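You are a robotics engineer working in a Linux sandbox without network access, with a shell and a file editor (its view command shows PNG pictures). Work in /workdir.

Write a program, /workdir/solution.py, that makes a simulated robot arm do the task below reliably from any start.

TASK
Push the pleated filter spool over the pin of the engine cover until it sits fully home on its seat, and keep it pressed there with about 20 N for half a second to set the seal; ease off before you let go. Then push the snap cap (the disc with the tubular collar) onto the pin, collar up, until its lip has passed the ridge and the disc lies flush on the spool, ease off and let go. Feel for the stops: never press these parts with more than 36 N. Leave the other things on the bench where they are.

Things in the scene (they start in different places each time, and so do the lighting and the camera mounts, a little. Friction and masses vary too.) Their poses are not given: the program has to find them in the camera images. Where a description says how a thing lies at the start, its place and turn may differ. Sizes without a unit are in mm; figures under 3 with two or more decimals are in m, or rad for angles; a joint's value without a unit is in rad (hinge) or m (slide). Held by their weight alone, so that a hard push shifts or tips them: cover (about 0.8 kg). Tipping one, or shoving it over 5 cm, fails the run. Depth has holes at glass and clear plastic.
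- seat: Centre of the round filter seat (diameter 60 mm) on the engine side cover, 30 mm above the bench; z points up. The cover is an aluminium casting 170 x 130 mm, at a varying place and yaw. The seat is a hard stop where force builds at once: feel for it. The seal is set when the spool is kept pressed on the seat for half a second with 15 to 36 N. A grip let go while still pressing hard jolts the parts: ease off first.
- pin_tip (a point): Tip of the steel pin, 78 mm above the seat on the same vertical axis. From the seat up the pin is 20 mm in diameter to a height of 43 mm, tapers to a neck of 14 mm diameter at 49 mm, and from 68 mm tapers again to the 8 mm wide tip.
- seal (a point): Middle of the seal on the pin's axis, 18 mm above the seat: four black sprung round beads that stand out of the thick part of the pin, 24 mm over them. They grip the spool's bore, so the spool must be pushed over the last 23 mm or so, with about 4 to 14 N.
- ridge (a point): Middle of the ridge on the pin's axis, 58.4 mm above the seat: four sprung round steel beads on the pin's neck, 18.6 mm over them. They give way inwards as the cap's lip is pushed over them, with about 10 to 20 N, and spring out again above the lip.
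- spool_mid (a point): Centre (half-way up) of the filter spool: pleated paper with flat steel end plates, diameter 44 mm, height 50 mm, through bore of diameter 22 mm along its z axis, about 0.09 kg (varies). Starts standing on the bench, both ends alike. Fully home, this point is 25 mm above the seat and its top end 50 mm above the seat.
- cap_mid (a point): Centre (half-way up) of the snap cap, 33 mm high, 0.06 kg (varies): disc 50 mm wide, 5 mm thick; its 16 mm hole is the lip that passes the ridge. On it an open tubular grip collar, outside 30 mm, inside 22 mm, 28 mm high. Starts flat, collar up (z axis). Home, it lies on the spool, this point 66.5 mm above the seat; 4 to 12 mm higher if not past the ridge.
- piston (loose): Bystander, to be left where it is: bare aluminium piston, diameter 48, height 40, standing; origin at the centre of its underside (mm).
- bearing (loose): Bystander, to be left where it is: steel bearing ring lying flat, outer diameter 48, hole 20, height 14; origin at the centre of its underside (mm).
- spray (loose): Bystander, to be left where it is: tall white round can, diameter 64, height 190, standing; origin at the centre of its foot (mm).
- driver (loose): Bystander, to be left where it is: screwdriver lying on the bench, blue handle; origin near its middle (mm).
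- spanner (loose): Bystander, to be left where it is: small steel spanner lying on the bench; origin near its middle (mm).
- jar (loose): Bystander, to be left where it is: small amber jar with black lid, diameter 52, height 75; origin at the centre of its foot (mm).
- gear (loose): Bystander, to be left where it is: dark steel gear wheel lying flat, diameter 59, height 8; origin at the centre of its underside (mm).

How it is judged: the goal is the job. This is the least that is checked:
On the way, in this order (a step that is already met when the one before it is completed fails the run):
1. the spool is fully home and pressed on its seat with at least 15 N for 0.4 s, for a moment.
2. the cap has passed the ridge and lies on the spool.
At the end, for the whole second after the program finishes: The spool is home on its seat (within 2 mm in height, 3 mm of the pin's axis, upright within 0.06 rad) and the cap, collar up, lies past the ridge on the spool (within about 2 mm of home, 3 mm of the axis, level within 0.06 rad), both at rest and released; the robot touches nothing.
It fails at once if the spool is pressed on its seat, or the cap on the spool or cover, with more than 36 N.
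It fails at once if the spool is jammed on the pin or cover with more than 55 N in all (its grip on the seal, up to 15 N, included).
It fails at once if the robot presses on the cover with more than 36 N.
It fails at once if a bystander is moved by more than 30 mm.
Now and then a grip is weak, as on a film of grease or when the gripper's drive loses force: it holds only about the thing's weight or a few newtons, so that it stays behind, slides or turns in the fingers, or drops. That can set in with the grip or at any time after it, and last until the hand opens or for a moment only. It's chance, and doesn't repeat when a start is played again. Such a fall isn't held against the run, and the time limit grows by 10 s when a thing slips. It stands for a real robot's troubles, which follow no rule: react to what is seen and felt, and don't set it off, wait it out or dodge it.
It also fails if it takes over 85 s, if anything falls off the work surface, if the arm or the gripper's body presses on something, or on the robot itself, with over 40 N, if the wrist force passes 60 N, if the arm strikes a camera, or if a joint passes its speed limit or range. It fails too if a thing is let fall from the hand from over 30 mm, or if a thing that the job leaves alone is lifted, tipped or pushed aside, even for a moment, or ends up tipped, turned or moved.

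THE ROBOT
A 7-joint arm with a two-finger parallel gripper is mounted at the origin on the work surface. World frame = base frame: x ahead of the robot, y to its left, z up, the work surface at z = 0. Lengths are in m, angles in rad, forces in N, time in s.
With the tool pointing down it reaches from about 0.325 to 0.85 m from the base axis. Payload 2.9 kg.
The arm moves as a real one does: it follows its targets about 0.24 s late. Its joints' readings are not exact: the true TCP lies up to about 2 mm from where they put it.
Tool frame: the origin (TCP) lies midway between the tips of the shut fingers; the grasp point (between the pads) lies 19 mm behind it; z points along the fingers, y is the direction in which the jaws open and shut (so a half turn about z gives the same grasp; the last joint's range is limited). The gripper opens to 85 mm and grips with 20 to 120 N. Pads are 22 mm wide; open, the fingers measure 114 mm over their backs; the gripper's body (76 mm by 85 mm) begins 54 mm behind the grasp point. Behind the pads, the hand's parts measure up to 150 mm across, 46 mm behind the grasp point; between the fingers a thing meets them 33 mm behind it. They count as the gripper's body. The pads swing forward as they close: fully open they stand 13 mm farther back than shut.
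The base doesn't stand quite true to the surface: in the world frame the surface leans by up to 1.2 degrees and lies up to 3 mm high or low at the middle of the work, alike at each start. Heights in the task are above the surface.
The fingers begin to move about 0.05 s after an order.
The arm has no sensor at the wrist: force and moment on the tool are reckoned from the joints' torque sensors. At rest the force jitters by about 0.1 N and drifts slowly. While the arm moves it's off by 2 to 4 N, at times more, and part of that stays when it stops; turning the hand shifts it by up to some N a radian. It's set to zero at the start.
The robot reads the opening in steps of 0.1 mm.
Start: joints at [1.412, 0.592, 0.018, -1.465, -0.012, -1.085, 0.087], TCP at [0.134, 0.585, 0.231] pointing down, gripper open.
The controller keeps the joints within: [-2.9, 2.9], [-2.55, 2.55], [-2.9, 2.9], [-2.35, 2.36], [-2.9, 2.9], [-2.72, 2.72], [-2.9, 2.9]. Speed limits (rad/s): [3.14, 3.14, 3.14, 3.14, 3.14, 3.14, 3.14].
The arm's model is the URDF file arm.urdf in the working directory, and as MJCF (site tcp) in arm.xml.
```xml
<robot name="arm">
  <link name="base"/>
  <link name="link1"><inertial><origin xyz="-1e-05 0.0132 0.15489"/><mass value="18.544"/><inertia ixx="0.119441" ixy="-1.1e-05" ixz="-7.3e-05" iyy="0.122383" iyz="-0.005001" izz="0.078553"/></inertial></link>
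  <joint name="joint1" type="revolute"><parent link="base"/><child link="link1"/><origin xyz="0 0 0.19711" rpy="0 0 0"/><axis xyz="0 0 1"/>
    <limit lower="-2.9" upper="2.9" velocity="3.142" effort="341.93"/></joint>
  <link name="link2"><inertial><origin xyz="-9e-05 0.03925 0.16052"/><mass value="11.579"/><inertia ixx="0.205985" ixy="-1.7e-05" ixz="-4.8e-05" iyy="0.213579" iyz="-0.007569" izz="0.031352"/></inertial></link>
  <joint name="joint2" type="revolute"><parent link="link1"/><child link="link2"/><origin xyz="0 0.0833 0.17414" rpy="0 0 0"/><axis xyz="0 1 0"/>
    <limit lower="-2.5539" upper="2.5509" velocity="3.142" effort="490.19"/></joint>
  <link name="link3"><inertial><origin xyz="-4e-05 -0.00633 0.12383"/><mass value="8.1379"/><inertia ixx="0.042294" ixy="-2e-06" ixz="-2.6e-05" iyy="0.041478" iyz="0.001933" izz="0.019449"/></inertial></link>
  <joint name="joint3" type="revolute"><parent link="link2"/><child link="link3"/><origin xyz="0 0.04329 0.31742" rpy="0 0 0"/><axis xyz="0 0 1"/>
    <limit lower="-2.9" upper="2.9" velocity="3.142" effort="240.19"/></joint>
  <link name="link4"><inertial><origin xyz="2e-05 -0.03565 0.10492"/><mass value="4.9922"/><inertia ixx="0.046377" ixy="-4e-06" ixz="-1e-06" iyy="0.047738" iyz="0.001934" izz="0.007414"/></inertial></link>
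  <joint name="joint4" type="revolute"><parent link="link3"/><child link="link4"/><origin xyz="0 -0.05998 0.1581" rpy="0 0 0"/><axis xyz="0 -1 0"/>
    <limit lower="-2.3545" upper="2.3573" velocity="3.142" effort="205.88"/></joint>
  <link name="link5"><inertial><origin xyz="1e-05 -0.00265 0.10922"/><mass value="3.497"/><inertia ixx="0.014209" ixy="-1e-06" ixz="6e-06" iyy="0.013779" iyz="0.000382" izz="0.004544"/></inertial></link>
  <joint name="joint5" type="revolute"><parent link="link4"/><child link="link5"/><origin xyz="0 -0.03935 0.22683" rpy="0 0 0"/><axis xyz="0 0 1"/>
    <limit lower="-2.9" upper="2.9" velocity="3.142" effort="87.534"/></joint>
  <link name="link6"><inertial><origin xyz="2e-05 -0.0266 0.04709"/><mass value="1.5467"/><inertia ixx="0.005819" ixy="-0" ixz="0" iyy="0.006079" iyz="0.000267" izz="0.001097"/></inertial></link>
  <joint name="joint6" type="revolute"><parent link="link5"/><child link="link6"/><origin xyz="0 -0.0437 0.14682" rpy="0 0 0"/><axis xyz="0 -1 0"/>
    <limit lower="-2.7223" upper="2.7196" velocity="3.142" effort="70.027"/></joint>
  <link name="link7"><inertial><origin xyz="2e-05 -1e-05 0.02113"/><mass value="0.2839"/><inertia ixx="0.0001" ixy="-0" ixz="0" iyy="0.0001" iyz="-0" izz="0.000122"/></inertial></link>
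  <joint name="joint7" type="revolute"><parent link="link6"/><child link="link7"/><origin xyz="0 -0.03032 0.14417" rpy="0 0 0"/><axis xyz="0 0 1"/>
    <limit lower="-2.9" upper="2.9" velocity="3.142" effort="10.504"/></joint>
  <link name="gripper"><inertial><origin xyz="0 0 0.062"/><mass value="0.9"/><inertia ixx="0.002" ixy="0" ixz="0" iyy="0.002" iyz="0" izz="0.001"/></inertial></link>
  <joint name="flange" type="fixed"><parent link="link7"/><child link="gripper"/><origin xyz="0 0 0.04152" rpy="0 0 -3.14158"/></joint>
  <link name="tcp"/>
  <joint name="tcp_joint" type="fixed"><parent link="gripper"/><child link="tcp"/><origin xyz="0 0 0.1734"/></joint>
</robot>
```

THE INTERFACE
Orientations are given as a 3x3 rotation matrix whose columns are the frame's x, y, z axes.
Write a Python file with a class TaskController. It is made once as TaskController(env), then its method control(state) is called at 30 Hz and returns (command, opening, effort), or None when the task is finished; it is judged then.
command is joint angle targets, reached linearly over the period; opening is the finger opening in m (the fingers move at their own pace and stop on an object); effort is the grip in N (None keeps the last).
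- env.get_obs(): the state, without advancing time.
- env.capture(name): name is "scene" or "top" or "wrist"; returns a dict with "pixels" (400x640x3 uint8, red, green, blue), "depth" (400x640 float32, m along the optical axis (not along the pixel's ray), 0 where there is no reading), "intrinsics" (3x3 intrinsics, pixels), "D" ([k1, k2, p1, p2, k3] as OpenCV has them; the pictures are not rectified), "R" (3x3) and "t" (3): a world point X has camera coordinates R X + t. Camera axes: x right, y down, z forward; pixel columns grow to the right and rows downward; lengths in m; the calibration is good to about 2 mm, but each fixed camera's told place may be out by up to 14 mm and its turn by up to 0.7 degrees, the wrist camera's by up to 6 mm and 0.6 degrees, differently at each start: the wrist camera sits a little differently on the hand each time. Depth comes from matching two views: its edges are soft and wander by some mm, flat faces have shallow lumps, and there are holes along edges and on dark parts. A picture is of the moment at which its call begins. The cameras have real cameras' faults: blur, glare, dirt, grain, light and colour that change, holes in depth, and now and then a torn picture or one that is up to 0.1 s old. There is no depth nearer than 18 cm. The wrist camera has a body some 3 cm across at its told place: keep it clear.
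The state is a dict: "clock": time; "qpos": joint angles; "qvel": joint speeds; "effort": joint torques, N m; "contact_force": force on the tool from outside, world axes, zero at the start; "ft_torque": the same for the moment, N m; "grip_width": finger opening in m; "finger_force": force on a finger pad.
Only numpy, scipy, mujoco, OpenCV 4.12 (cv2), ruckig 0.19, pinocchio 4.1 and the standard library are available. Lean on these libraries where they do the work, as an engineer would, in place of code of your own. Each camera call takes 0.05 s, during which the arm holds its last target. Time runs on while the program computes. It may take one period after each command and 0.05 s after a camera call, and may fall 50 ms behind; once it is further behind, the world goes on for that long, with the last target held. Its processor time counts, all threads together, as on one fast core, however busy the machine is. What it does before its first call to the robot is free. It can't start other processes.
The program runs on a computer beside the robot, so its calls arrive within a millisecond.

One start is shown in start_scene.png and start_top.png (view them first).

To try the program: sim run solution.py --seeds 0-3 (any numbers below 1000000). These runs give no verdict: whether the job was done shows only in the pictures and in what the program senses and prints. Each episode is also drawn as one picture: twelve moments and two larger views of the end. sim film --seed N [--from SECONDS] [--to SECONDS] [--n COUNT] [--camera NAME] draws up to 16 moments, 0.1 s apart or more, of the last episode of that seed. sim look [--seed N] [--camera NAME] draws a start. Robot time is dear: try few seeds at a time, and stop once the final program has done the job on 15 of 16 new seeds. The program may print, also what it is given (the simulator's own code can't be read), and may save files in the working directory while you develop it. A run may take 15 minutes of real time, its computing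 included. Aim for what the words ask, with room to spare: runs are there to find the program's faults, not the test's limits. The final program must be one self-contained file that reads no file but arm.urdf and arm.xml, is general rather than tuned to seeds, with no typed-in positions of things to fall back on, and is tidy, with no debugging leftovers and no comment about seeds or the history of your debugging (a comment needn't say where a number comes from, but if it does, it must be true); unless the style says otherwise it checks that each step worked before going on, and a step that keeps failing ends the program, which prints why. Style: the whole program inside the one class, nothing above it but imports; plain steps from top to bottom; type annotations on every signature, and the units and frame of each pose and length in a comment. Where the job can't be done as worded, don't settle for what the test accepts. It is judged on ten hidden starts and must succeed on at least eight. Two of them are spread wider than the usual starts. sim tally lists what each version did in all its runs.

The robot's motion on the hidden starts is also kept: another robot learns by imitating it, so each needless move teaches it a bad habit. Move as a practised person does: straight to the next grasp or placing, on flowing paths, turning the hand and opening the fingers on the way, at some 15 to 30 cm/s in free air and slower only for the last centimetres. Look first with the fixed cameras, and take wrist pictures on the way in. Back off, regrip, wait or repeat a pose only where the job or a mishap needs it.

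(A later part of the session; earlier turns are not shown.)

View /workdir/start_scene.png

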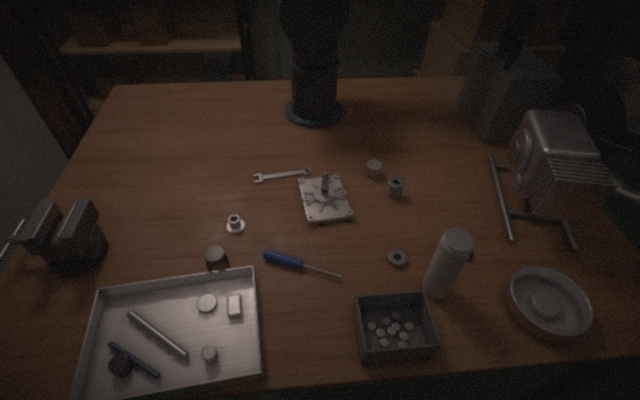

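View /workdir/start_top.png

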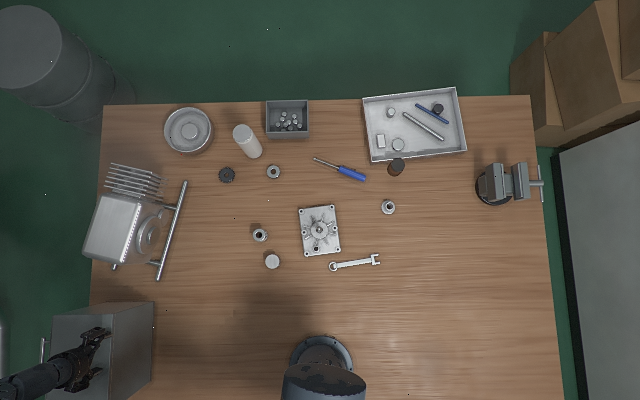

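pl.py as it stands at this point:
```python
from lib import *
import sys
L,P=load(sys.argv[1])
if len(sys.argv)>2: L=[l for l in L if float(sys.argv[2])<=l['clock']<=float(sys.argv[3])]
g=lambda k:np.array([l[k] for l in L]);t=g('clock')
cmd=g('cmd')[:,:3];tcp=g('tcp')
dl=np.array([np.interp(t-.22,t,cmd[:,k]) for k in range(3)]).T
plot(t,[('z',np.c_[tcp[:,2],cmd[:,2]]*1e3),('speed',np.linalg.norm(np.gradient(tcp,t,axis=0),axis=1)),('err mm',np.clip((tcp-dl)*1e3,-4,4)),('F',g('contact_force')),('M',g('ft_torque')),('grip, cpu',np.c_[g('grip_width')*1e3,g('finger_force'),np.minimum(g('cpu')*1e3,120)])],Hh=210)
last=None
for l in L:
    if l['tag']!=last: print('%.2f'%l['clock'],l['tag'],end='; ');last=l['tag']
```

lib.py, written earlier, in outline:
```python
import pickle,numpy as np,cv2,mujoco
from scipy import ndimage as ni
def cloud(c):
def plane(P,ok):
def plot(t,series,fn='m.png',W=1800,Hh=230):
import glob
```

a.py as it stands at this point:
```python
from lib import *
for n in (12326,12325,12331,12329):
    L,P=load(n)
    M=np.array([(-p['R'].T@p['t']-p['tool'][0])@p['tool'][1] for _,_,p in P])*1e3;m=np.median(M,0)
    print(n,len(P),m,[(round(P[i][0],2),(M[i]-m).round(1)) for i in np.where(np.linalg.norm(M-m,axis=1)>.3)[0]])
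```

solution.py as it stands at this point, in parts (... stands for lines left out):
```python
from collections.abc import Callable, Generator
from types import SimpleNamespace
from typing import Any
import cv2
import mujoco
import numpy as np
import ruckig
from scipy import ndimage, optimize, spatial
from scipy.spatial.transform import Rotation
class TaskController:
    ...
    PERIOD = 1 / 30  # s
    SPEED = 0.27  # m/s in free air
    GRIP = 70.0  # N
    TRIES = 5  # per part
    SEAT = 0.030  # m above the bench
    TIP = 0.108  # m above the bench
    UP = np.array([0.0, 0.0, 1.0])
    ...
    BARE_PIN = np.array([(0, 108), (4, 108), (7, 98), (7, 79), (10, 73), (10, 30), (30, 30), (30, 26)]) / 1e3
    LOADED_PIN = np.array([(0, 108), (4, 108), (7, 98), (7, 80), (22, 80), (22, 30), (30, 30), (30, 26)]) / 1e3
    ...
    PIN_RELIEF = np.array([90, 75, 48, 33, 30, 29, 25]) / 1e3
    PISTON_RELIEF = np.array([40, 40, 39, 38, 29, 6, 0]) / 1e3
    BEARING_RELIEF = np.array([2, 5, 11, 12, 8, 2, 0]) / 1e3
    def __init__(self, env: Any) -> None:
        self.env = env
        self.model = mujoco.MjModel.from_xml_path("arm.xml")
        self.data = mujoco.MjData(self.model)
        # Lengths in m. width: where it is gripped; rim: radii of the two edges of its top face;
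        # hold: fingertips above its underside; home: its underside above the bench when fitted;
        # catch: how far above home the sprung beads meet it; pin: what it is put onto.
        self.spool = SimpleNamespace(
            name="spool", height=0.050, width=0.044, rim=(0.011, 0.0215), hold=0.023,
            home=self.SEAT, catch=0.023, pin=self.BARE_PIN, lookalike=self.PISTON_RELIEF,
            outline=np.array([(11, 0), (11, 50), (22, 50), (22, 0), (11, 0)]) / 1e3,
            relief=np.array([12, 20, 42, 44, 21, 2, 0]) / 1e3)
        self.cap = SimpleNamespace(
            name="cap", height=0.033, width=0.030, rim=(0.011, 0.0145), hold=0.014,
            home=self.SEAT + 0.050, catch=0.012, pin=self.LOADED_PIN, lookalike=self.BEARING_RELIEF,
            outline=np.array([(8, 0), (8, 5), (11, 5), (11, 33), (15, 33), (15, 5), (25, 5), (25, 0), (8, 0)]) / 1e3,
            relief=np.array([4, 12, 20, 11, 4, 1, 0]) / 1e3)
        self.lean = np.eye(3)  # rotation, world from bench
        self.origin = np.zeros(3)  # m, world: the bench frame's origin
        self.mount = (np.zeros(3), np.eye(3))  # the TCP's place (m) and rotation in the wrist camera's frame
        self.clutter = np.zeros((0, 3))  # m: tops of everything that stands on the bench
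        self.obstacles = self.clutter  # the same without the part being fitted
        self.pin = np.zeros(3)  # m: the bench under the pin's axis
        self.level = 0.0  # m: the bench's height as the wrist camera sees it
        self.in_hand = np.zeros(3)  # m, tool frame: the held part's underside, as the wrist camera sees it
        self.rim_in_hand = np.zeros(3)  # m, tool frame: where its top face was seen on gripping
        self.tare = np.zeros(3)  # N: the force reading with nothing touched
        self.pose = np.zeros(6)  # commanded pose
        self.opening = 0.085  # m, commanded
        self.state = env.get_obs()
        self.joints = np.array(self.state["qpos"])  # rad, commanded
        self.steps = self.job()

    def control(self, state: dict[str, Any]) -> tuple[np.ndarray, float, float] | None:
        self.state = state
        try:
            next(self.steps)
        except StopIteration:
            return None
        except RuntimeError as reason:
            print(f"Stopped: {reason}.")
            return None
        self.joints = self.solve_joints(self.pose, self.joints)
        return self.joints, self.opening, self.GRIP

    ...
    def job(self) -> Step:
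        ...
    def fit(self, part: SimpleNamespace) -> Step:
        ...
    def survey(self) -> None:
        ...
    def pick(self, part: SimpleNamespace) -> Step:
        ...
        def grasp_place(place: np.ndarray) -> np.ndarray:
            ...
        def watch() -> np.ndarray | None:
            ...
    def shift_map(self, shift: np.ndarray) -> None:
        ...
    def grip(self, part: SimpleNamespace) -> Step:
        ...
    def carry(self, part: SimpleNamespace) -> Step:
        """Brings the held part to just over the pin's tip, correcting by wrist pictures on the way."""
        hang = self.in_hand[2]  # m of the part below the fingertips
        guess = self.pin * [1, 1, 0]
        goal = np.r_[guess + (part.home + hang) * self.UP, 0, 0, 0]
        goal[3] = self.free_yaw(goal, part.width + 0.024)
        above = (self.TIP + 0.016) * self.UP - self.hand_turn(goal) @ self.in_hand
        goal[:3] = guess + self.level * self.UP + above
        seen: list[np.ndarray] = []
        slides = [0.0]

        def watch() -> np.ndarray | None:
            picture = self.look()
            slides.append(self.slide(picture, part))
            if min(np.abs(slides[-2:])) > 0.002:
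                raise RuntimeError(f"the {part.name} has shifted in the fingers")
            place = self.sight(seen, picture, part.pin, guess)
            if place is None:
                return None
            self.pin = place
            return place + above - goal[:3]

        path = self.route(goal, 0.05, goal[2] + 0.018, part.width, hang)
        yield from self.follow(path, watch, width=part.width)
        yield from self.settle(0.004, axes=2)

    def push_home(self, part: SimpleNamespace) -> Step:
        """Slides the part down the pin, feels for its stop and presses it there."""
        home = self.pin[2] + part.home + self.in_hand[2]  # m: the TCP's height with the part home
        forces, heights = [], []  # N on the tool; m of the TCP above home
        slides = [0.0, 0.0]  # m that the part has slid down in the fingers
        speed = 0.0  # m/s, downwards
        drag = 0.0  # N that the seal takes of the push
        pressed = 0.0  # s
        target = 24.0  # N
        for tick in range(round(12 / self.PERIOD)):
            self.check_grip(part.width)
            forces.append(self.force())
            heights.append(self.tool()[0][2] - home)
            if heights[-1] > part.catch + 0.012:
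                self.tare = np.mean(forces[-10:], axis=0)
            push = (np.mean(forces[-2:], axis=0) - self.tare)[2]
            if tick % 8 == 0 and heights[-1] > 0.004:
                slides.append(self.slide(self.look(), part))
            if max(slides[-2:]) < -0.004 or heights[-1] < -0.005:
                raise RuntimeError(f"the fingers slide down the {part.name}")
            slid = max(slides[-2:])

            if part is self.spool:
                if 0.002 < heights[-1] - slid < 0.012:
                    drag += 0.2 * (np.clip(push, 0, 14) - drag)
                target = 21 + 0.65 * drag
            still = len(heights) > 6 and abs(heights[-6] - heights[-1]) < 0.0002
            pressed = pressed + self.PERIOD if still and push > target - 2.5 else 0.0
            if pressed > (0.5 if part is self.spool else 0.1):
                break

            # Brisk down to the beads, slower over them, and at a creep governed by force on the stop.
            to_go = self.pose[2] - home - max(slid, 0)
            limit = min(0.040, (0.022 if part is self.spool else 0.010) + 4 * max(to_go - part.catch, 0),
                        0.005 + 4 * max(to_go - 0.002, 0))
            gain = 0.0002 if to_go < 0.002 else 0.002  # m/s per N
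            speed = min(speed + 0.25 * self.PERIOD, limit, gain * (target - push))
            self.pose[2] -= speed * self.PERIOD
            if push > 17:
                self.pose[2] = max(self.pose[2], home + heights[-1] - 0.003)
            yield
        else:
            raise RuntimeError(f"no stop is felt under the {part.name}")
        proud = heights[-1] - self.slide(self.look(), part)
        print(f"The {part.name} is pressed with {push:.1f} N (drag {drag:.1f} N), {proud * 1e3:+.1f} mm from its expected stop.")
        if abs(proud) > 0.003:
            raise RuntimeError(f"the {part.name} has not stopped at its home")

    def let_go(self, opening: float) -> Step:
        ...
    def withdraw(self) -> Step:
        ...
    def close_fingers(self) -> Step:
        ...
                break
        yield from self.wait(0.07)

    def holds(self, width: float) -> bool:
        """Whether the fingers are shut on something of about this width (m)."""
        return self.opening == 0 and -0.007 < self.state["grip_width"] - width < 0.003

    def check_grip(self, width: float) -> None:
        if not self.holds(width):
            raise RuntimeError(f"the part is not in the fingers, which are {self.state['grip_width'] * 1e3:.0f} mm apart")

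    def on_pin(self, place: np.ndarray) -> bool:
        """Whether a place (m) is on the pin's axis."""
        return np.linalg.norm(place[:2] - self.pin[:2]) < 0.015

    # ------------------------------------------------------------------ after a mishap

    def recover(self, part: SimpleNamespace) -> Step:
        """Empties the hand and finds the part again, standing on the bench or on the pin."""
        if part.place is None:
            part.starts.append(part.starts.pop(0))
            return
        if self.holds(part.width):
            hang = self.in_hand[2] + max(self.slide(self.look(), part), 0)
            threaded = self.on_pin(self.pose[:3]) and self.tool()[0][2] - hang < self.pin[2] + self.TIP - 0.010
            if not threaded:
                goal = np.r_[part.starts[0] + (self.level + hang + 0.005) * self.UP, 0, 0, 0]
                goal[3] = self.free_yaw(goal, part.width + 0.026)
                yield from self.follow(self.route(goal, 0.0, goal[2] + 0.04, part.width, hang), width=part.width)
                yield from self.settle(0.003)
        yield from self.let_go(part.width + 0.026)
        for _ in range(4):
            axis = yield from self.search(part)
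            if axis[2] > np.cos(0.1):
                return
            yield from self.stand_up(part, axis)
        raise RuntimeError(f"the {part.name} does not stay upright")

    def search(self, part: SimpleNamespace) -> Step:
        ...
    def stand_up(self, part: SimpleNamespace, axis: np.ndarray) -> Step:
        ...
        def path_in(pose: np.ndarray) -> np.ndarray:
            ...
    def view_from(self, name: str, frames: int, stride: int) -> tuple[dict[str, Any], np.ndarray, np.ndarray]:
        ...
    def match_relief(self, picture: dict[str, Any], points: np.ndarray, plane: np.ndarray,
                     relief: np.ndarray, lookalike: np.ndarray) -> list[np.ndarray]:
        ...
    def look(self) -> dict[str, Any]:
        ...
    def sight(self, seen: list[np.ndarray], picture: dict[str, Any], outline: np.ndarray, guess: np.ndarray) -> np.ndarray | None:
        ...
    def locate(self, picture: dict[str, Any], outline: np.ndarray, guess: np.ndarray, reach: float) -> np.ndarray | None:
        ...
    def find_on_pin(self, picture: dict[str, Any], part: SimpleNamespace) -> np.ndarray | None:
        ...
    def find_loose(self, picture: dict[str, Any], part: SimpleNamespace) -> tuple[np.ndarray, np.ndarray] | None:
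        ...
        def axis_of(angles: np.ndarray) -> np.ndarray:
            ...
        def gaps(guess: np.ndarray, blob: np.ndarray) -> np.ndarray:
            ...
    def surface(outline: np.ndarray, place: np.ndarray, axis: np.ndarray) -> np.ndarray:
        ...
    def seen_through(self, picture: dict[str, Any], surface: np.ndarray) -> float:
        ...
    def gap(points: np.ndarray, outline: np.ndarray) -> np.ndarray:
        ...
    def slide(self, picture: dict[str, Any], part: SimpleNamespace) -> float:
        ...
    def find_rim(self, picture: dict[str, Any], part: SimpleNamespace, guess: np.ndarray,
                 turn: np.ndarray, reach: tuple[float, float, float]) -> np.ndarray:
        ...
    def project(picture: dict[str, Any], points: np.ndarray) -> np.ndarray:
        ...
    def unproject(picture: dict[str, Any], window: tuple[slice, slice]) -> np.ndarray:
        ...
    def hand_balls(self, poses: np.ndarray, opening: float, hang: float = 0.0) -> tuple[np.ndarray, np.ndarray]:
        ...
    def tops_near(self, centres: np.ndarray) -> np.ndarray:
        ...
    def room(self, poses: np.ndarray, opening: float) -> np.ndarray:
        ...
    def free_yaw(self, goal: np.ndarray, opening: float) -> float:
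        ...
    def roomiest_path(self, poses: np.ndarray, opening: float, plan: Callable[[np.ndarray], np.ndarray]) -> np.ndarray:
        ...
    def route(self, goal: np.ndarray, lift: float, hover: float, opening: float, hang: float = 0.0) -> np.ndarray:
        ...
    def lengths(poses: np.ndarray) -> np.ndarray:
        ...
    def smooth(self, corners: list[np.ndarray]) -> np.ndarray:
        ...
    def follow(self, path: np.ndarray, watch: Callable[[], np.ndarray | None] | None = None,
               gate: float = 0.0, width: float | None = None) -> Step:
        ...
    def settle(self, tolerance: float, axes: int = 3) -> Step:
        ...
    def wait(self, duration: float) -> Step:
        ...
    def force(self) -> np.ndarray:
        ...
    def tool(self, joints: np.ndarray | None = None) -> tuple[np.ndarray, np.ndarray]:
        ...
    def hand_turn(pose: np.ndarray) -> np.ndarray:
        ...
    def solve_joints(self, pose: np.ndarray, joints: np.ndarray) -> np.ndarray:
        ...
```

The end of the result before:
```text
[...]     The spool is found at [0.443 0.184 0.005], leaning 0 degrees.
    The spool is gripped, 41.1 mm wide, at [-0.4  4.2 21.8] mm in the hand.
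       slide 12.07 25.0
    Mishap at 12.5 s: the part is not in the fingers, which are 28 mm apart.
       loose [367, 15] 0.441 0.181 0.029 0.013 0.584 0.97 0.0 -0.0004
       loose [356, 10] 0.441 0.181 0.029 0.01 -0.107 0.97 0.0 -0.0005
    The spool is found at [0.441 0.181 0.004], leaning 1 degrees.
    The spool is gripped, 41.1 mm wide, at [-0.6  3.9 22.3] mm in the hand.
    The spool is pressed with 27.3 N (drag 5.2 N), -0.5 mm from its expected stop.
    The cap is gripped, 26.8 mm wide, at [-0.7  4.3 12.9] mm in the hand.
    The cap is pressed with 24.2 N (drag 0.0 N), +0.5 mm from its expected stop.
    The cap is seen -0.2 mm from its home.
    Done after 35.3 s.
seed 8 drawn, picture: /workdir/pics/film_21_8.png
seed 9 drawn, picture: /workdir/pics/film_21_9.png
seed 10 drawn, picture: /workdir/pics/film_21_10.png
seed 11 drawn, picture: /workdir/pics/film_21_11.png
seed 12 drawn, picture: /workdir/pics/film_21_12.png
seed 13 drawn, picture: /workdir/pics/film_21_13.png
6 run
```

```bash
cd /workdir; python pl.py 9492 3 21; cat > a.py <<'E'
from lib import *
for n in (9489,29214,29216,9492,29212,29211):
    L,P=load(n);g=lambda k:np.array([l[k] for l in L]);t=g('clock');tag=g('tag');cmd=g('cmd');tcp=g('tcp');F=g('contact_force')
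    idx=np.where(tag=='fit/push_home')[0];en=idx[np.r_[np.diff(idx)>1,True]];st=idx[np.r_[True,np.diff(idx)>1]]
    for s,b in zip(en,st):
        k=np.arange(s-42,s+24,3);print(n,'r %.2f'%np.hypot(*tcp[s,:2]),'F',*F[k,2].round().astype(int),'\n       lead',*((tcp[k,2]-cmd[k,2])*1e3).round(1),' Fxy',F[s,:2].round())
        k=np.arange(b,b+50,4);print('       dz',*((tcp[k,2]-cmd[b,2])*1e3+16).round(0),'lat',*np.linalg.norm((tcp[k,:2]-cmd[b,:2])*1e3,axis=1).round(1))
    print('   grip peaks',[F[i:i+20,2].max().round() for i in np.where(np.diff((g('finger_force')>10)*1)>0)[0]])
E
python a.py
```

View /workdir/m.png

```text
3.00 fit/pick/follow; 3.53 fit/pick/settle; 3.90 fit/pick/grip/close_fingers; 4.22 fit/pick/grip/close_fingers/wait; 4.28 fit/carry/follow; 5.88 fit/recover/follow; 7.57 fit/recover/settle; 7.77 fit/recover/let_go; 7.93 fit/recover/search/follow; 9.10 fit/recover/search/settle; 9.27 fit/recover/search/wait; 9.45 fit/pick/follow; 10.70 fit/pick/settle; 11.07 fit/pick/grip/close_fingers; 11.38 fit/pick/grip/close_fingers/wait; 11.45 fit/carry/follow; 12.48 fit/recover/let_go; 12.95 fit/recover/search/follow; 13.82 fit/recover/search/settle; 13.88 fit/recover/search/wait; 14.07 fit/pick/follow; 15.47 fit/pick/settle; 15.73 fit/pick/grip/close_fingers; 16.05 fit/pick/grip/close_fingers/wait; 16.12 fit/carry/follow; 17.87 fit/carry/settle; 18.00 fit/push_home; 9489 r 0.44 F 4 4 4 4 3 3 4 7 15 22 27 30 30 30 30 30 30 30 30 30 28 6 
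       lead 1.7 1.3 1.2 1.1 1.1 1.1 1.0 1.0 1.2 1.2 1.1 1.0 0.9 0.7 0.6 -1.9 -3.8 -4.5 -5.2 -5.9 -6.6 -6.9  Fxy [-9.  4.]
       dz 24.0 18.0 16.0 10.0 6.0 -0.0 -4.0 -11.0 -15.0 -21.0 -26.0 -32.0 -36.0 lat 3.9 0.7 0.5 0.2 0.3 0.4 0.3 0.4 0.4 0.5 0.4 0.5 0.5
9489 r 0.44 F 4 3 3 2 1 0 -1 -2 -3 -2 3 3 14 21 27 31 31 31 31 31 23 2 
       lead 2.4 2.5 2.1 1.8 1.5 1.2 1.2 1.2 1.2 1.3 1.5 1.5 1.6 1.7 1.6 -0.9 -3.4 -4.7 -5.4 -6.1 -6.8 -6.8  Fxy [-5.  6.]
       dz 20.0 19.0 16.0 10.0 6.0 -0.0 -4.0 -10.0 -13.0 -15.0 -16.0 -18.0 -19.0 lat 3.6 1.5 0.8 0.2 0.2 0.2 0.4 0.4 0.4 0.4 0.5 0.8 0.7
   grip peaks [np.float64(7.0), np.float64(17.0)]
29214 r 0.51 F 6 5 7 6 6 6 6 13 18 22 25 27 28 28 28 28 28 28 28 28 28 28 
       lead 1.2 1.1 1.1 1.0 1.0 1.0 1.0 1.1 1.3 1.4 1.3 1.3 1.2 1.2 1.1 -1.4 -3.9 -4.6 -5.3 -6.0 -6.7 -7.4  Fxy [-10.   1.]
       dz 22.0 17.0 16.0 11.0 8.0 0.0 -4.0 -11.0 -15.0 -22.0 -26.0 -32.0 -36.0 lat 3.7 1.7 0.5 2.4 4.3 1.2 0.9 0.4 0.5 0.6 0.6 0.2 0.2
29214 r 0.51 F 4 2 2 3 1 -1 -2 -3 0 2 4 12 18 22 25 27 27 27 27 27 27 26 
       lead 2.9 2.3 2.4 2.6 1.9 1.5 1.2 1.0 1.2 1.4 1.4 1.6 1.7 1.8 1.8 -0.8 -3.3 -4.5 -5.2 -5.9 -6.6 -7.3  Fxy [-9.  2.]
       dz 17.0 17.0 16.0 11.0 8.0 0.0 -4.0 -10.0 -13.0 -15.0 -16.0 -18.0 -19.0 lat 3.8 1.6 0.9 2.0 3.9 1.9 1.1 0.3 0.3 0.3 0.6 0.6 0.5
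   grip peaks [np.float64(11.0), np.float64(13.0)]
29216 r 0.53 F 4 4 4 3 5 4 7 12 17 21 24 25 26 26 26 26 26 26 26 26 26 26 
       lead 1.3 1.2 1.2 1.2 1.2 1.1 1.2 1.4 1.5 1.6 1.6 1.6 1.5 1.5 1.4 -1.1 -3.6 -4.3 -5.0 -5.7 -6.4 -7.1  Fxy [-6.  1.]
       dz 16.0 17.0 16.0 11.0 7.0 1.0 -4.0 -11.0 -15.0 -21.0 -26.0 -32.0 -36.0 lat 3.8 2.1 1.9 1.2 3.4 1.8 1.0 0.3 0.4 0.1 0.3 0.1 0.3
29216 r 0.53 F 4 3 2 1 0 -2 -3 -2 1 3 8 14 18 22 24 26 26 26 26 26 26 26 
       lead 2.4 2.0 1.7 1.4 1.1 0.9 0.9 1.0 1.2 1.4 1.4 1.7 1.8 1.8 1.8 -0.7 -3.2 -4.5 -5.2 -5.9 -6.6 -7.3  Fxy [-7.  3.]
       dz 22.0 19.0 16.0 10.0 6.0 -0.0 -4.0 -10.0 -13.0 -15.0 -16.0 -18.0 -19.0 lat 4.0 1.7 0.8 0.4 0.4 0.5 0.4 0.2 0.3 0.2 0.6 0.7 0.7
   grip peaks [np.float64(16.0), np.float64(14.0)]
9492 r 0.53 F 6 7 7 7 6 8 11 15 19 23 25 27 28 28 28 28 28 28 28 28 28 28 
       lead 1.3 1.2 1.2 1.1 1.2 1.1 1.1 1.3 1.4 1.5 1.5 1.5 1.4 1.3 1.3 -1.2 -3.7 -4.4 -5.1 -5.8 -6.5 -7.2  Fxy [-3.  5.]
       dz 19.0 16.0 15.0 11.0 7.0 1.0 -4.0 -11.0 -15.0 -22.0 -26.0 -32.0 -36.0 lat 4.0 1.5 1.2 1.8 2.0 1.8 0.8 0.3 0.4 0.3 0.4 0.5 0.4
9492 r 0.53 F 6 5 4 4 3 1 0 -1 0 3 6 11 17 21 24 26 26 26 26 26 26 26 
       lead 3.1 2.4 2.5 2.1 1.8 1.3 1.0 0.9 1.1 1.3 1.4 1.4 1.6 1.6 1.7 -0.9 -3.4 -4.7 -5.4 -6.1 -6.8 -7.5  Fxy [-1.  3.]
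       dz 16.0 17.0 16.0 11.0 7.0 1.0 -4.0 -10.0 -13.0 -15.0 -16.0 -18.0 -19.0 lat 3.7 1.9 2.2 0.8 2.9 1.9 0.9 0.4 0.4 0.3 0.7 0.9 0.8
   grip peaks [np.float64(15.0), np.float64(1.0), np.float64(13.0), np.float64(12.0), np.float64(17.0)]
29212 r 0.63 F 2 2 3 5 8 11 14 16 18 19 20 21 22 22 22 22 22 22 22 22 22 22 
       lead 1.1 1.1 1.1 1.1 1.4 1.6 1.8 1.9 1.9 2.0 2.0 2.1 2.1 2.1 2.1 -0.4 -2.9 -4.2 -4.9 -5.6 -6.3 -7.1  Fxy [-10.   0.]
       dz 17.0 17.0 16.0 11.0 7.0 1.0 -4.0 -11.0 -15.0 -22.0 -26.0 -32.0 -36.0 lat 3.5 1.1 0.9 2.6 1.2 2.4 0.9 0.4 0.5 0.4 0.4 0.4 0.5
29212 r 0.63 F 0 -2 -3 -4 -4 -3 -1 1 8 12 15 17 19 20 21 22 22 22 22 22 22 22 
       lead 2.0 1.5 1.0 0.8 0.9 1.1 1.4 1.6 1.8 2.0 2.2 2.3 2.4 2.4 2.4 -0.1 -2.6 -4.5 -5.2 -5.9 -6.6 -7.3  Fxy [-10.  -1.]
       dz 16.0 17.0 16.0 11.0 7.0 1.0 -4.0 -10.0 -13.0 -15.0 -16.0 -17.0 -19.0 lat 3.7 1.0 0.7 2.2 1.6 2.0 0.8 0.5 0.5 0.4 0.8 1.0 1.0
   grip peaks [np.float64(17.0), np.float64(8.0)]
29211 r 0.64 F 3 4 3 4 9 12 14 17 19 20 22 22 23 22 22 22 23 23 23 23 23 22 
       lead 1.2 1.2 1.2 1.1 1.4 1.6 1.8 1.9 2.0 2.1 2.1 2.1 2.1 2.2 2.2 -0.3 -2.8 -4.1 -4.8 -5.5 -6.2 -6.9  Fxy [-7.  8.]
       dz 18.0 17.0 16.0 11.0 8.0 1.0 -4.0 -11.0 -15.0 -21.0 -26.0 -32.0 -36.0 lat 3.7 1.4 1.2 2.3 1.7 2.0 0.9 0.1 0.2 0.3 0.2 0.3 0.1
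29211 r 0.64 F 2 -1 -3 -4 -4 -2 1 1 7 12 15 17 19 20 21 22 22 22 22 22 22 22 
       lead 2.6 1.9 1.5 1.2 1.1 1.3 1.6 1.8 1.9 2.2 2.3 2.4 2.5 2.6 2.6 0.1 -2.4 -4.3 -5.0 -5.7 -6.4 -7.1  Fxy [-9.  8.]
       dz 17.0 17.0 16.0 11.0 7.0 1.0 -4.0 -10.0 -13.0 -15.0 -16.0 -17.0 -19.0 lat 3.9 0.7 0.7 2.5 1.3 2.5 1.1 0.2 0.2 0.2 0.4 0.7 0.5
   grip peaks [np.float64(10.0), np.float64(11.0)]
```

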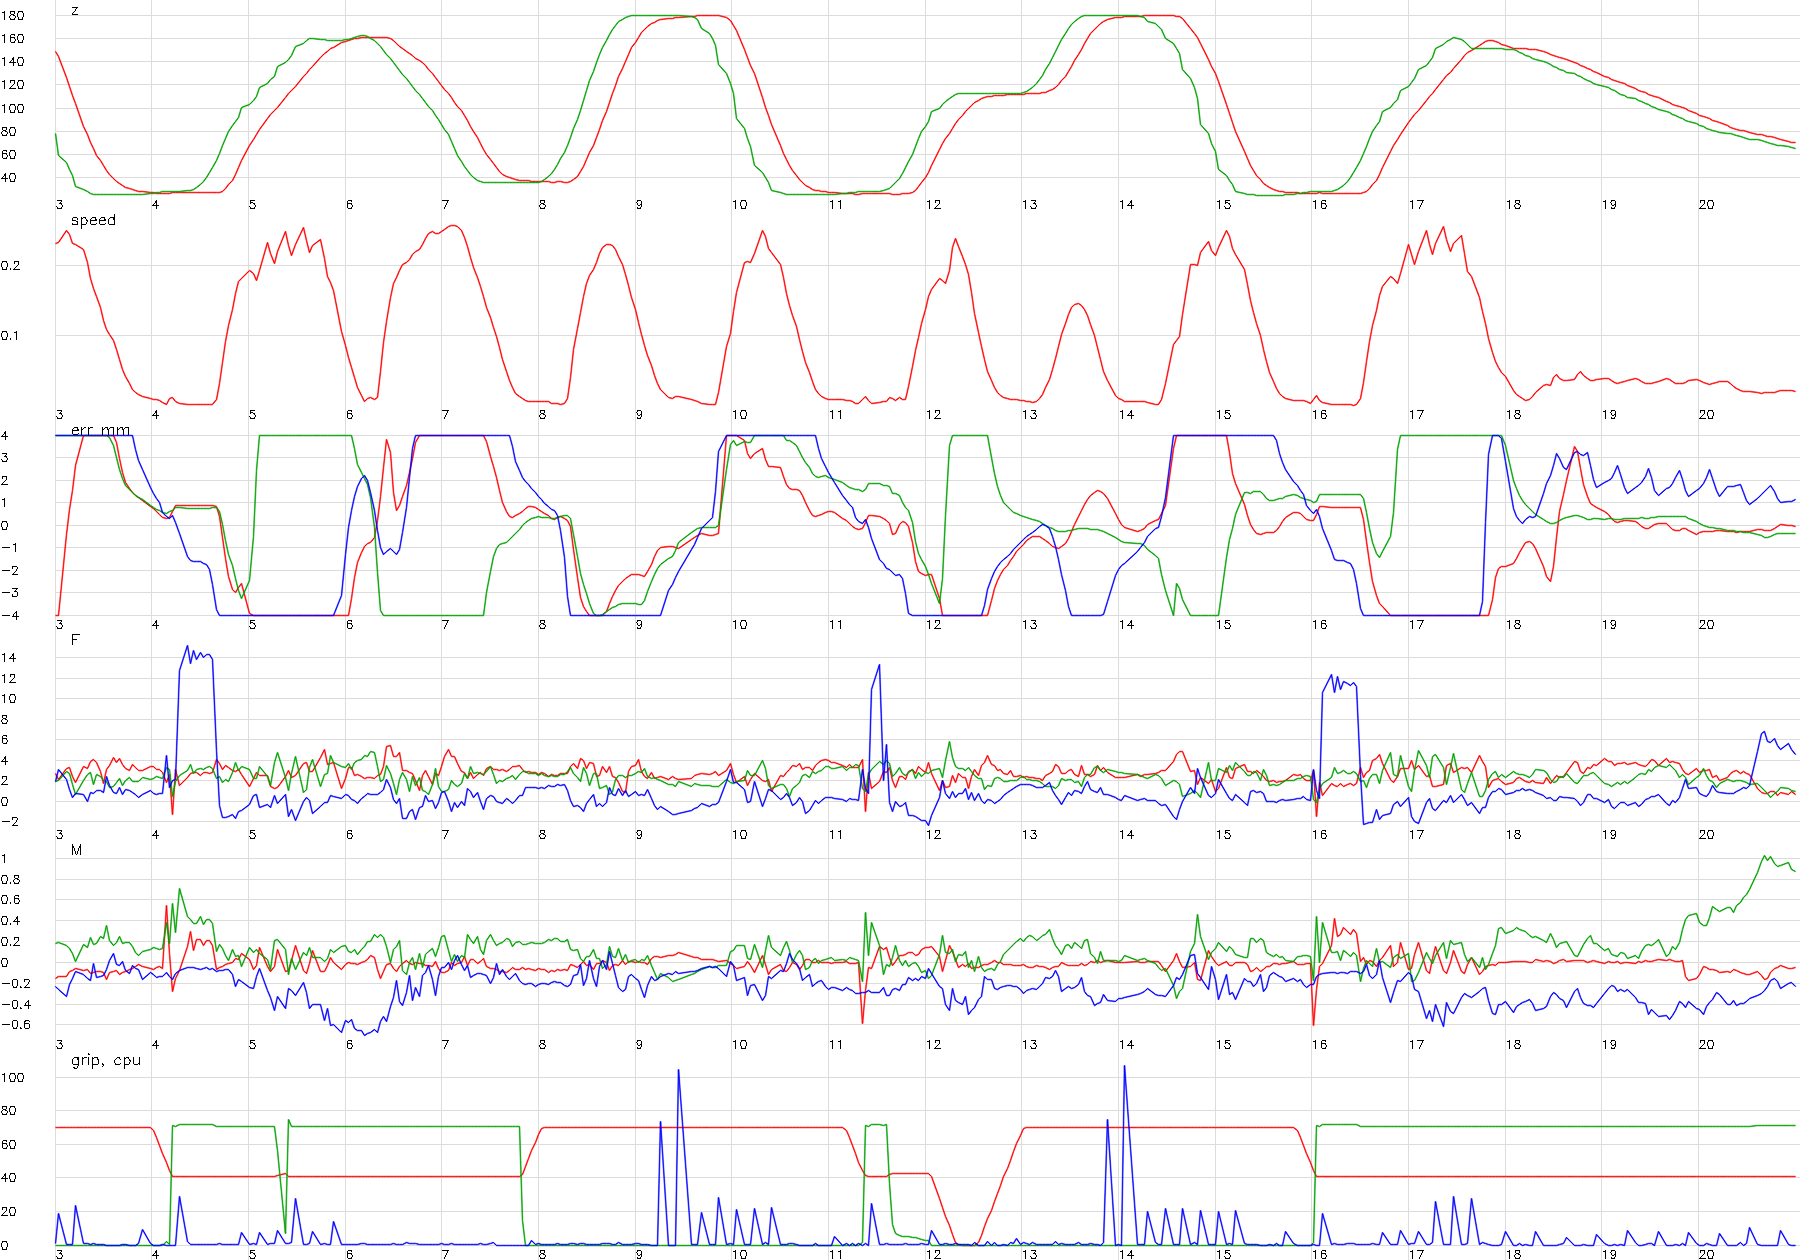

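```bash
cd /workdir; cat > e2.py <<'E'
exec(open('ed.py').read())
R("TRIES = 5","TRIES = 6")
R('''        self.pose = np.zeros(6)''','''        self.firm_at = 0.0  # s: when the fingers last pressed firmly
        self.pose = np.zeros(6)''')
R('''        self.state = state
        try:''','''        self.state = state
        if state["finger_force"] > self.GRIP / 4:
            self.firm_at = state["clock"]
        try:''')
between('    def check_grip','    def on_pin','''    def check_grip(self, width: float) -> None:
        """Raises unless the fingers press on something of about this width (m)."""
        if not self.holds(width):
            raise RuntimeError(f"the part is not in the fingers, which are {self.state['grip_width'] * 1e3:.0f} mm apart")
        if self.state["clock"] - self.firm_at > 0.2:
            raise RuntimeError("the grip has gone slack")

''')
R('''self.route(goal, 0.0, goal[2] + 0.04, part.width, hang), width=part.width)''','''self.route(goal, 0.0, min(goal[2] + 0.04, self.pose[2]), part.width, hang))''')
R("self.level + hang + 0.005","self.level + hang + 0.007")
R("self.TIP + 0.016","self.TIP + 0.019")
R("goal[2] + 0.018, part.width","goal[2] + 0.015, part.width")
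R('''        target = 24.0  # N
''','''        # The arm is much stiffer near its base: this is its give, as a share of that at 0.63 m.
        give = np.clip((np.linalg.norm(self.pin[:2]) / 0.63) ** 3, 0.25, 1.2)
''')
R('''                target = 21 + 0.65 * drag
''','''                target = 21 + 0.65 * drag  # N
            else:
                target = 28 if heights[-1] - slid > 0.003 else 20  # N, on the ridge and at home
''')
R("0.005 + 4 * max(to_go - 0.002, 0))","0.0055 * give + 4 * max(to_go - 0.002, 0))")
R("gain = 0.0002 if to_go < 0.002 else 0.002  # m/s per N","gain = 0.00025 * give if to_go < 0.002 else 0.002  # m/s per N")
R("home + heights[-1] - 0.003)","home + heights[-1] - 0.0008 - 0.0025 * give)")
save()
E
python e2.py
cat > mk.py <<'E'
import sys
# usage: mk.py name mode part delay
name,mode,part,delay=sys.argv[1:5]
open(name,'w').write(open('solution.py').read()+open('wrap.txt').read()+f'''
_B2=TaskController
class TaskController(_B2):
    t0=None; over=False
    def control(self,s):
        w=.0415 if {part!r}=='spool' else .0275
        act=self.t0 is not None and not self.over and s['clock']>self.t0+{delay}
        if act and {mode!r}=='grease': s=dict(s,finger_force=70.)
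        r=super().control(s)
        if r is None: return r
        if self.t0 is None and abs(s['grip_width']-w)<.002 and ('push_home' if {mode!r}=='grease' else 'carry') in self.tag(): self.t0=s['clock']
        if act:
            if self.opening>0 or ({mode!r}=='drop' and s['clock']>self.t0+{delay}+.25): self.over=True
            else: return r[0],w+(.004 if {mode!r}=='grease' else .008),r[2]
        return r
''')
E
python mk.py dA.py drop spool 1.0; python mk.py dB.py drop cap 1.0;  python mk.py dC.py grease spool 1.0; 
(sim run dA.py --seeds 14-15; sim run dB.py --seeds 16-17; sim run dC.py --seeds 12) > out.txt; grep -v "relief\|room\|locate" out.txt
```

```text
seed 14: stopped at 16.22 s: the force at the wrist passed 60 N (16.22 s, 0.37 s of it while the program computed)
  peaks (forces smoothed over 0.04 s; joint_speed as a share of its limit): {'wrist_N': 60.7, 'joint_speed': 0.3}
  printed:
    Seen from above: pin [ 0.472 -0.08 ], spool [0.424 0.344], cap [ 0.572 -0.194].
    /workdir/data/run_21603
    The spool is gripped, 41.1 mm wide, at [-0.5  1.7 25.6] mm in the hand.
    Mishap at 5.3 s: the part is not in the fingers, which are 49 mm apart.
       loose [459] 0.469 0.167 0.018 1.573 2.077 0.93 0.0 -0.0016
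       loose [445] 0.469 0.167 0.018 1.566 2.078 0.96 0.0 -0.0019
       loose [437] 0.469 0.167 0.018 1.551 2.092 0.95 0.0 -0.0022
    The spool is found at [0.482 0.146 0.018], leaning 89 degrees.
       slide 9.64 -5.2
       loose [435, 74, 10] 0.432 0.325 0.018 1.57 0.691 0.96 0.0 -0.0023
       loose [426, 70, 12] 0.432 0.325 0.018 1.571 0.695 0.95 0.0 -0.002
       loose [435, 67] 0.433 0.325 0.018 1.578 0.695 0.94 0.0 -0.0021
    The spool is found at [0.452 0.341 0.018], leaning 90 degrees.
       slide 15.78 -4.0
seed 15: ran (30.29 s, 0.24 s of it while the program computed)
  peaks (forces smoothed over 0.04 s; joint_speed as a share of its limit): {'wrist_N': 25.15, 'joint_speed': 0.16}
  printed:
    Seen from above: pin [0.554 0.058], spool [0.56  0.276], cap [ 0.538 -0.276].
    /workdir/data/run_21604
    The spool is gripped, 41.4 mm wide, at [-0.5 -5.2 22.9] mm in the hand.
    Mishap at 5.9 s: the part is not in the fingers, which are 47 mm apart.
       loose [407, 128, 23, 22] 0.578 0.176 0.029 0.013 0.77 0.97 0.0 -0.0007
       loose [394, 124, 42, 23] 0.578 0.176 0.029 0.009 0.961 0.99 0.0 -0.0006
    The spool is found at [0.578 0.176 0.004], leaning 1 degrees.
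    The spool is gripped, 41.0 mm wide, at [-0.3 -5.5 22.6] mm in the hand.
    The spool is pressed with 23.8 N (drag 2.8 N), +0.1 mm from its expected stop.
    The cap is gripped, 27.4 mm wide, at [-0.5 -5.5 12.3] mm in the hand.
    The cap is pressed with 18.9 N (drag 0.0 N), -0.1 mm from its expected stop.
    The cap is seen +0.5 mm from its home.
    Done after 28.9 s.
seed 14 drawn, picture: /workdir/pics/film_23_14.png
seed 15 drawn, picture: /workdir/pics/film_23_15.png
2 run
seed 16: ran (42.41 s, 2.01 s of it while the program computed)
  peaks (forces smoothed over 0.04 s; joint_speed as a share of its limit): {'wrist_N': 25.58, 'joint_speed': 0.66}
  printed:
    Seen from above: pin [0.556 0.016], spool [ 0.552 -0.128], cap [0.608 0.174].
    /workdir/data/run_28131
    The spool is gripped, 41.1 mm wide, at [-0.6  0.1 22.3] mm in the hand.
    The spool is pressed with 25.4 N (drag 4.8 N), +0.9 mm from its expected stop.
    The cap is gripped, 27.5 mm wide, at [-0.6 -0.6 13.8] mm in the hand.
    Mishap at 17.4 s: the part is not in the fingers, which are 33 mm apart.
       loose [297, 127, 102, 66, 5] 0.593 0.148 0.022 1.892 1.878 0.99 0.0 -0.0022
       loose [293, 129, 106, 70] 0.594 0.146 0.024 2.044 1.846 0.9 0.03 -0.0005
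       loose [289, 134, 103, 69] 0.734 -0.204 0.033 1.741 4.826 0.91 0.32 0.0062
       loose [289, 134, 103, 69] 0.594 0.146 0.023 1.954 1.715 0.88 0.06 -0.0005
       loose [289, 133, 96, 61] 0.738 -0.203 0.043 0.984 0.054 0.92 0.59 0.0097
       loose [289, 133, 96, 61] 0.736 -0.2 0.043 0.883 -0.091 0.91 0.53 0.0099
       loose [289, 133, 96, 61] 0.735 -0.198 0.028 3.484 -1.441 0.89 0.33 0.0034
       loose [289, 133, 96, 61] 0.595 0.143 0.025 1.93 1.888 0.91 0.17 0.0011
       loose [289, 133, 96, 61] 0.738 -0.199 0.037 1.841 0.636 0.9 0.44 0.0117
       loose [289, 133, 96, 61] 0.734 -0.195 0.036 1.701 2.637 0.95 0.39 0.0079
       loose [289, 133, 96, 61] 0.736 -0.201 0.034 1.879 4.655 0.84 0.37 0.0091
       loose [289, 133, 96, 61] 0.73 -0.18 0.039 1.917 3.697 0.86 0.67 0.0151
       loose [289, 133, 96, 61] 0.726 -0.199 0.04 2.312 2.559 0.86 0.57 0.014
       loose [289, 133, 96, 61] 0.597 0.148 0.026 2.008 1.995 0.86 0.11 0.002
       loose [289, 133, 96, 61] 0.598 0.136 0.038 0.395 -1.473 0.65 0.35 0.0089
       loose [289, 133, 96, 61] 0.594 0.143 0.03 1.903 3.491 0.63 0.26 0.0057
       loose [289, 133, 96, 61] 0.595 0.14 0.031 2.008 4.105 0.61 0.29 0.0067
       loose [289, 133, 96, 61] 0.599 0.144 0.029 2.069 0.051 0.57 0.24 0.0048
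       loose [289, 133, 96, 61] 0.596 0.139 0.035 2.112 5.233 0.61 0.41 0.0101
       loose [289, 133, 96, 61] 0.598 0.143 0.029 2.751 -0.559 0.6 0.27 0.0038
       loose [282, 141, 97, 68] 0.593 0.146 0.024 2.029 1.825 0.91 0.02 -0.0004
       loose [291, 134, 105, 68] 0.593 0.146 0.024 2.001 1.756 0.92 0.05 -0.0005
    The cap is found at [0.596 0.131 0.031], leaning 115 degrees.
       loose [179, 137, 76, 51, 49] 0.616 0.176 0.024 2.73 1.062 0.95 0.42 -0.0016
       loose [179, 137, 76, 51, 49] 0.617 0.178 0.024 2.868 0.1 0.93 0.49 -0.0003
       loose [179, 137, 76, 51, 49] 0.616 0.178 0.021 -0.063 0.541 0.95 0.13 -0.0016
       loose [179, 137, 76, 51, 49] 0.617 0.178 0.02 3.103 1.68 0.92 0.44 -0.0011
       loose [179, 137, 76, 51, 49] 0.615 0.174 0.026 1.949 3.437 0.92 0.5 0.0023
       loose [179, 137, 76, 51, 49] 0.613 0.173 0.025 1.858 3.671 0.86 0.41 -0.0005
       loose [179, 137, 76, 51, 49] 0.613 0.176 0.025 1.742 2.9 0.87 0.43 -0.002
       loose [179, 137, 76, 51, 49] 0.619 0.174 0.023 1.695 5.299 0.7 0.38 -0.005
       loose [179, 137, 76, 51, 49] 0.862 0.013 0.061 3.528 1.528 0.6 0.43 0.0357
       loose [179, 137, 76, 51, 49] 0.866 0.029 0.056 2.436 1.58 0.56 0.37 0.0303
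       loose [179, 137, 76, 51, 49] 0.862 0.016 0.069 0.777 0.074 0.55 0.45 0.0363
       loose [179, 137, 76, 51, 49] 0.87 0.016 0.067 0.805 -0.147 0.55 0.39 0.0335
       loose [179, 137, 76, 51, 49] 0.856 0.016 0.067 0.727 3.173 0.54 0.42 0.0348
       loose [179, 137, 76, 51, 49] 0.868 0.016 0.064 2.083 0.658 0.53 0.46 0.0398
       loose [179, 137, 76, 51, 49] 0.861 0.036 0.072 2.343 3.225 0.58 0.73 0.0464
       loose [179, 137, 76, 51, 49] 0.871 0.031 0.062 1.874 5.515 0.53 0.59 0.0376
       loose [179, 137, 76, 51, 49] 0.849 0.162 0.058 3.019 -1.368 0.51 0.6 0.0358
       loose [179, 137, 76, 51, 49] 0.849 0.161 0.061 1.842 4.707 0.53 0.62 0.0357
       loose [179, 137, 76, 51, 49] 0.85 0.175 0.056 2.341 1.546 0.56 0.37 0.0306
       loose [179, 137, 76, 51, 49] 0.85 0.162 0.058 1.809 4.715 0.55 0.56 0.0321
       loose [179, 137, 76, 51, 49] 0.845 0.162 0.062 1.817 2.439 0.49 0.66 0.0357
       loose [179, 137, 76, 51, 49] 0.846 0.164 0.064 1.842 2.386 0.49 0.66 0.0388
       loose [179, 137, 76, 51, 49] 0.848 0.161 0.062 -0.948 0.45 0.49 0.58 0.029
       loose [179, 137, 76, 51, 49] 0.855 0.159 0.069 2.179 0.466 0.53 0.82 0.0437
       loose [173, 112, 98, 56, 45] 0.615 0.174 0.02 -0.009 1.061 0.98 0.0 -0.0008
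       loose [165, 116, 95, 60, 41] 0.614 0.179 0.02 3.13 4.739 0.95 0.41 -0.0011
       loose [165, 116, 95, 60, 41] 0.614 0.179 0.021 0.053 -1.533 0.94 0.13 -0.0014
       loose [165, 116, 95, 60, 41] 0.615 0.176 0.027 2.827 4.933 0.95 0.42 0.0024
       loose [165, 116, 95, 60, 41] 0.61 0.175 0.026 1.575 3.11 0.88 0.42 -0.0032
       loose [165, 116, 95, 60, 41] 0.619 0.178 0.027 1.6 0.718 0.84 0.47 -0.0024
       loose [165, 116, 95, 60, 41] 0.615 0.176 0.027 1.75 5.652 0.86 0.47 -0.0003
       loose [165, 116, 95, 60, 41] 0.613 0.178 0.026 1.807 2.523 0.8 0.47 0.0001
       loose [165, 116, 95, 60, 41] 0.622 0.179 0.026 1.359 0.161 0.78 0.52 -0.0061
       loose [165, 116, 95, 60, 41] 0.865 0.009 0.064 1.6 4.719 0.64 0.4 0.0351
       loose [165, 116, 95, 60, 41] 0.864 0.013 0.061 3.519 1.537 0.61 0.43 0.0358
       loose [165, 116, 95, 60, 41] 0.865 0.037 0.062 1.556 1.576 0.63 0.52 0.0321
       loose [165, 116, 95, 60, 41] 0.868 0.019 0.063 1.798 0.826 0.56 0.39 0.0366
       loose [165, 116, 95, 60, 41] 0.868 0.019 0.063 1.798 0.826 0.56 0.39 0.0366
       loose [165, 116, 95, 60, 41] 0.87 0.014 0.073 -0.869 -15.285 0.59 0.56 0.0397
       loose [165, 116, 95, 60, 41] 0.858 0.013 0.068 2.171 2.717 0.56 0.58 0.0429
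       loose [165, 116, 95, 60, 41] 0.868 0.032 0.063 1.98 5.546 0.55 0.62 0.0392
       loose [165, 116, 95, 60, 41] 0.841 0.157 0.053 1.761 4.716 0.49 0.49 0.0261
       loose [165, 116, 95, 60, 41] 0.843 0.152 0.056 3.075 0.983 0.47 0.79 0.0343
       loose [165, 116, 95, 60, 41] 0.843 0.152 0.056 3.063 1.099 0.47 0.78 0.0338
       loose [165, 116, 95, 60, 41] 0.84 0.162 0.062 1.36 3.468 0.53 0.59 0.0297
       loose [165, 116, 95, 60, 41] 0.84 0.157 0.066 1.281 3.257 0.51 0.73 0.0333
       loose [165, 116, 95, 60, 41] 0.843 0.157 0.053 1.65 4.868 0.44 0.47 0.0249
       loose [165, 116, 95, 60, 41] 0.848 0.156 0.06 2.973 0.095 0.37 0.76 0.0368
       loose [165, 116, 95, 60, 41] 0.842 0.161 0.057 -0.044 0.983 0.38 0.47 0.0351
       loose [116, 98, 48, 30, 17] 0.611 0.176 0.018 0.038 -4.02 0.92 0.0 -0.0035
       loose [174, 91, 41, 21, 5] 0.612 0.176 0.018 -0.0 5.928 0.95 0.0 -0.0027
    The cap is found at [0.612 0.176 0.002], leaning 0 degrees.
    The cap is gripped, 27.3 mm wide, at [-0.2 -0.2 13.4] mm in the hand.
    The cap is pressed with 19.1 N (drag 0.0 N), -0.8 mm from its expected stop.
    The cap is seen +0.5 mm from its home.
    Done after 41.1 s.
seed 17: ran (30.87 s, 0.56 s of it while the program computed)
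  peaks (forces smoothed over 0.04 s; joint_speed as a share of its limit): {'wrist_N': 26.63, 'joint_speed': 0.47}
  printed:
    Seen from above: pin [0.59  0.008], spool [0.422 0.174], cap [ 0.552 -0.206].
    /workdir/data/run_28132
    The spool is gripped, 41.0 mm wide, at [-0.4 -0.2 21.5] mm in the hand.
    The spool is pressed with 24.4 N (drag 2.8 N), +0.4 mm from its expected stop.
    The cap is gripped, 27.1 mm wide, at [-0.2 -0.1 12.3] mm in the hand.
    Mishap at 17.1 s: the part is not in the fingers, which are 33 mm apart.
       loose [160, 124, 118, 5, 5] 0.618 -0.096 0.035 -0.261 5.55 0.98 0.4 0.0081
       loose [160, 124, 118, 5, 5] 0.623 -0.095 0.023 3.132 -6.151 0.92 0.42 0.001
       loose [160, 124, 118, 5, 5] 0.618 -0.094 0.028 1.696 2.127 0.86 0.44 0.0001
       loose [160, 124, 118, 5, 5] 0.621 -0.098 0.028 1.871 5.307 0.83 0.45 0.0032
       loose [160, 124, 118, 5, 5] 0.619 -0.096 0.029 1.904 1.644 0.78 0.45 0.0043
       loose [160, 124, 118, 5, 5] 0.621 -0.097 0.028 1.793 -0.267 0.82 0.41 0.0014
       loose [160, 124, 118, 5, 5] 0.618 -0.095 0.028 1.881 2.959 0.76 0.44 0.0027
       loose [160, 124, 118, 5, 5] 0.619 -0.096 0.028 1.865 3.969 0.67 0.41 0.0023
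       loose [160, 124, 118, 5, 5] 0.737 -0.189 0.034 2.608 1.71 0.66 0.45 0.0078
       loose [160, 124, 118, 5, 5] 0.738 -0.2 0.04 1.793 4.802 0.64 0.54 0.0139
       loose [160, 124, 118, 5, 5] 0.736 -0.2 0.046 4.089 -0.473 0.62 0.72 0.0205
       loose [160, 124, 118, 5, 5] 0.736 -0.201 0.054 -0.962 -0.504 0.62 0.77 0.0206
       loose [160, 124, 118, 5, 5] 0.744 -0.198 0.045 2.097 0.772 0.63 0.68 0.0193
       loose [160, 124, 118, 5, 5] 0.734 -0.195 0.04 1.671 2.44 0.61 0.52 0.0111
       loose [160, 124, 118, 5, 5] 0.732 -0.18 0.045 2.097 3.795 0.62 0.69 0.0197
       loose [160, 124, 118, 5, 5] 0.741 -0.19 0.039 1.385 -0.702 0.58 0.43 0.0072
       loose [167, 119, 104, 5, 5] 0.618 -0.097 0.023 0.009 -0.602 0.98 0.0 0.0017
       loose [153, 125, 123, 13, 8] 0.618 -0.097 0.023 0.019 -0.507 0.95 0.0 0.0011
    The cap is found at [ 0.618 -0.097  0.006], leaning 1 degrees.
    The cap is gripped, 27.4 mm wide, at [ 0.5 -0.3 12.1] mm in the hand.
    The cap is pressed with 19.1 N (drag 0.0 N), -0.2 mm from its expected stop.
    The cap is seen -0.3 mm from its home.
    Done after 29.5 s.
seed 16 drawn, picture: /workdir/pics/film_25_16.png
seed 17 drawn, picture: /workdir/pics/film_25_17.png
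2 run
seed 12: ran (48.58 s, 0.19 s of it while the program computed)
  peaks (forces smoothed over 0.04 s; joint_speed as a share of its limit): {'wrist_N': 24.64, 'joint_speed': 0.21}
  printed:
    Seen from above: pin [ 0.422 -0.08 ], spool [0.624 0.294], cap [ 0.47 -0.3 ].
    /workdir/data/run_5583
    The spool is gripped, 41.3 mm wide, at [-0.4 -0.6 24.1] mm in the hand.
       slide 5.91 3.0
       slide 6.09 3.0
    Mishap at 6.4 s: the spool has shifted in the fingers.
       slide 6.44 3.0
       loose [303, 68, 56, 11] 0.808 0.151 0.047 1.584 1.571 0.98 0.56 0.0245
       loose [303, 68, 56, 11] 0.808 0.151 0.047 1.584 1.572 0.98 0.56 0.0245
       loose [303, 68, 56, 11] 0.807 0.151 0.047 1.579 1.547 0.98 0.56 0.0246
       loose [303, 68, 56, 11] 0.806 0.151 0.047 1.575 1.511 0.98 0.56 0.0245
       loose [303, 68, 56, 11] 0.615 0.285 0.026 0.012 -0.294 0.99 0.0 0.0002
       loose [303, 44, 36, 13, 11] 0.615 0.285 0.026 0.02 0.53 0.96 0.0 0.0
    The spool is found at [0.615 0.285 0.001], leaning 1 degrees.
    The spool is gripped, 40.9 mm wide, at [-0.6 -0.6 24.4] mm in the hand.
       slide 16.18 18.3
       slide 16.49 9.3
       slide 16.81 25.0
       slide 17.12 19.0
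       slide 17.44 14.0
       slide 17.76 9.5
       slide 18.07 3.8
       slide 18.39 -1.5
       slide 18.71 -6.0
       slide 19.02 -11.0
    Mishap at 19.0 s: the fingers slide down the spool.
       slide 19.07 -11.8
    The spool is found at [ 0.425 -0.093  0.049], leaning 0 degrees.
    The spool is gripped, 40.9 mm wide, at [-0.3 -0.9 23.5] mm in the hand.
    The spool is pressed with 22.5 N (drag 2.9 N), +1.4 mm from its expected stop.
    The cap is gripped, 26.6 mm wide, at [-0.5 -0.4 15. ] mm in the hand.
       slide 33.11 -1.5
       slide 33.42 -4.2
    Mishap at 38.8 s: the fingers slide down the cap.
       slide 38.77 -11.3
    The cap is found at [ 0.424 -0.092  0.089], leaning 0 degrees.
    The cap is gripped, 26.6 mm wide, at [-0.  -0.7 14.2] mm in the hand.
    The cap is pressed with 18.0 N (drag 0.0 N), +0.2 mm from its expected stop.
    The cap is seen +0.6 mm from its home.
    Done after 47.2 s.
seed 12 drawn, picture: /workdir/pics/film_26_12.png
1 run
```

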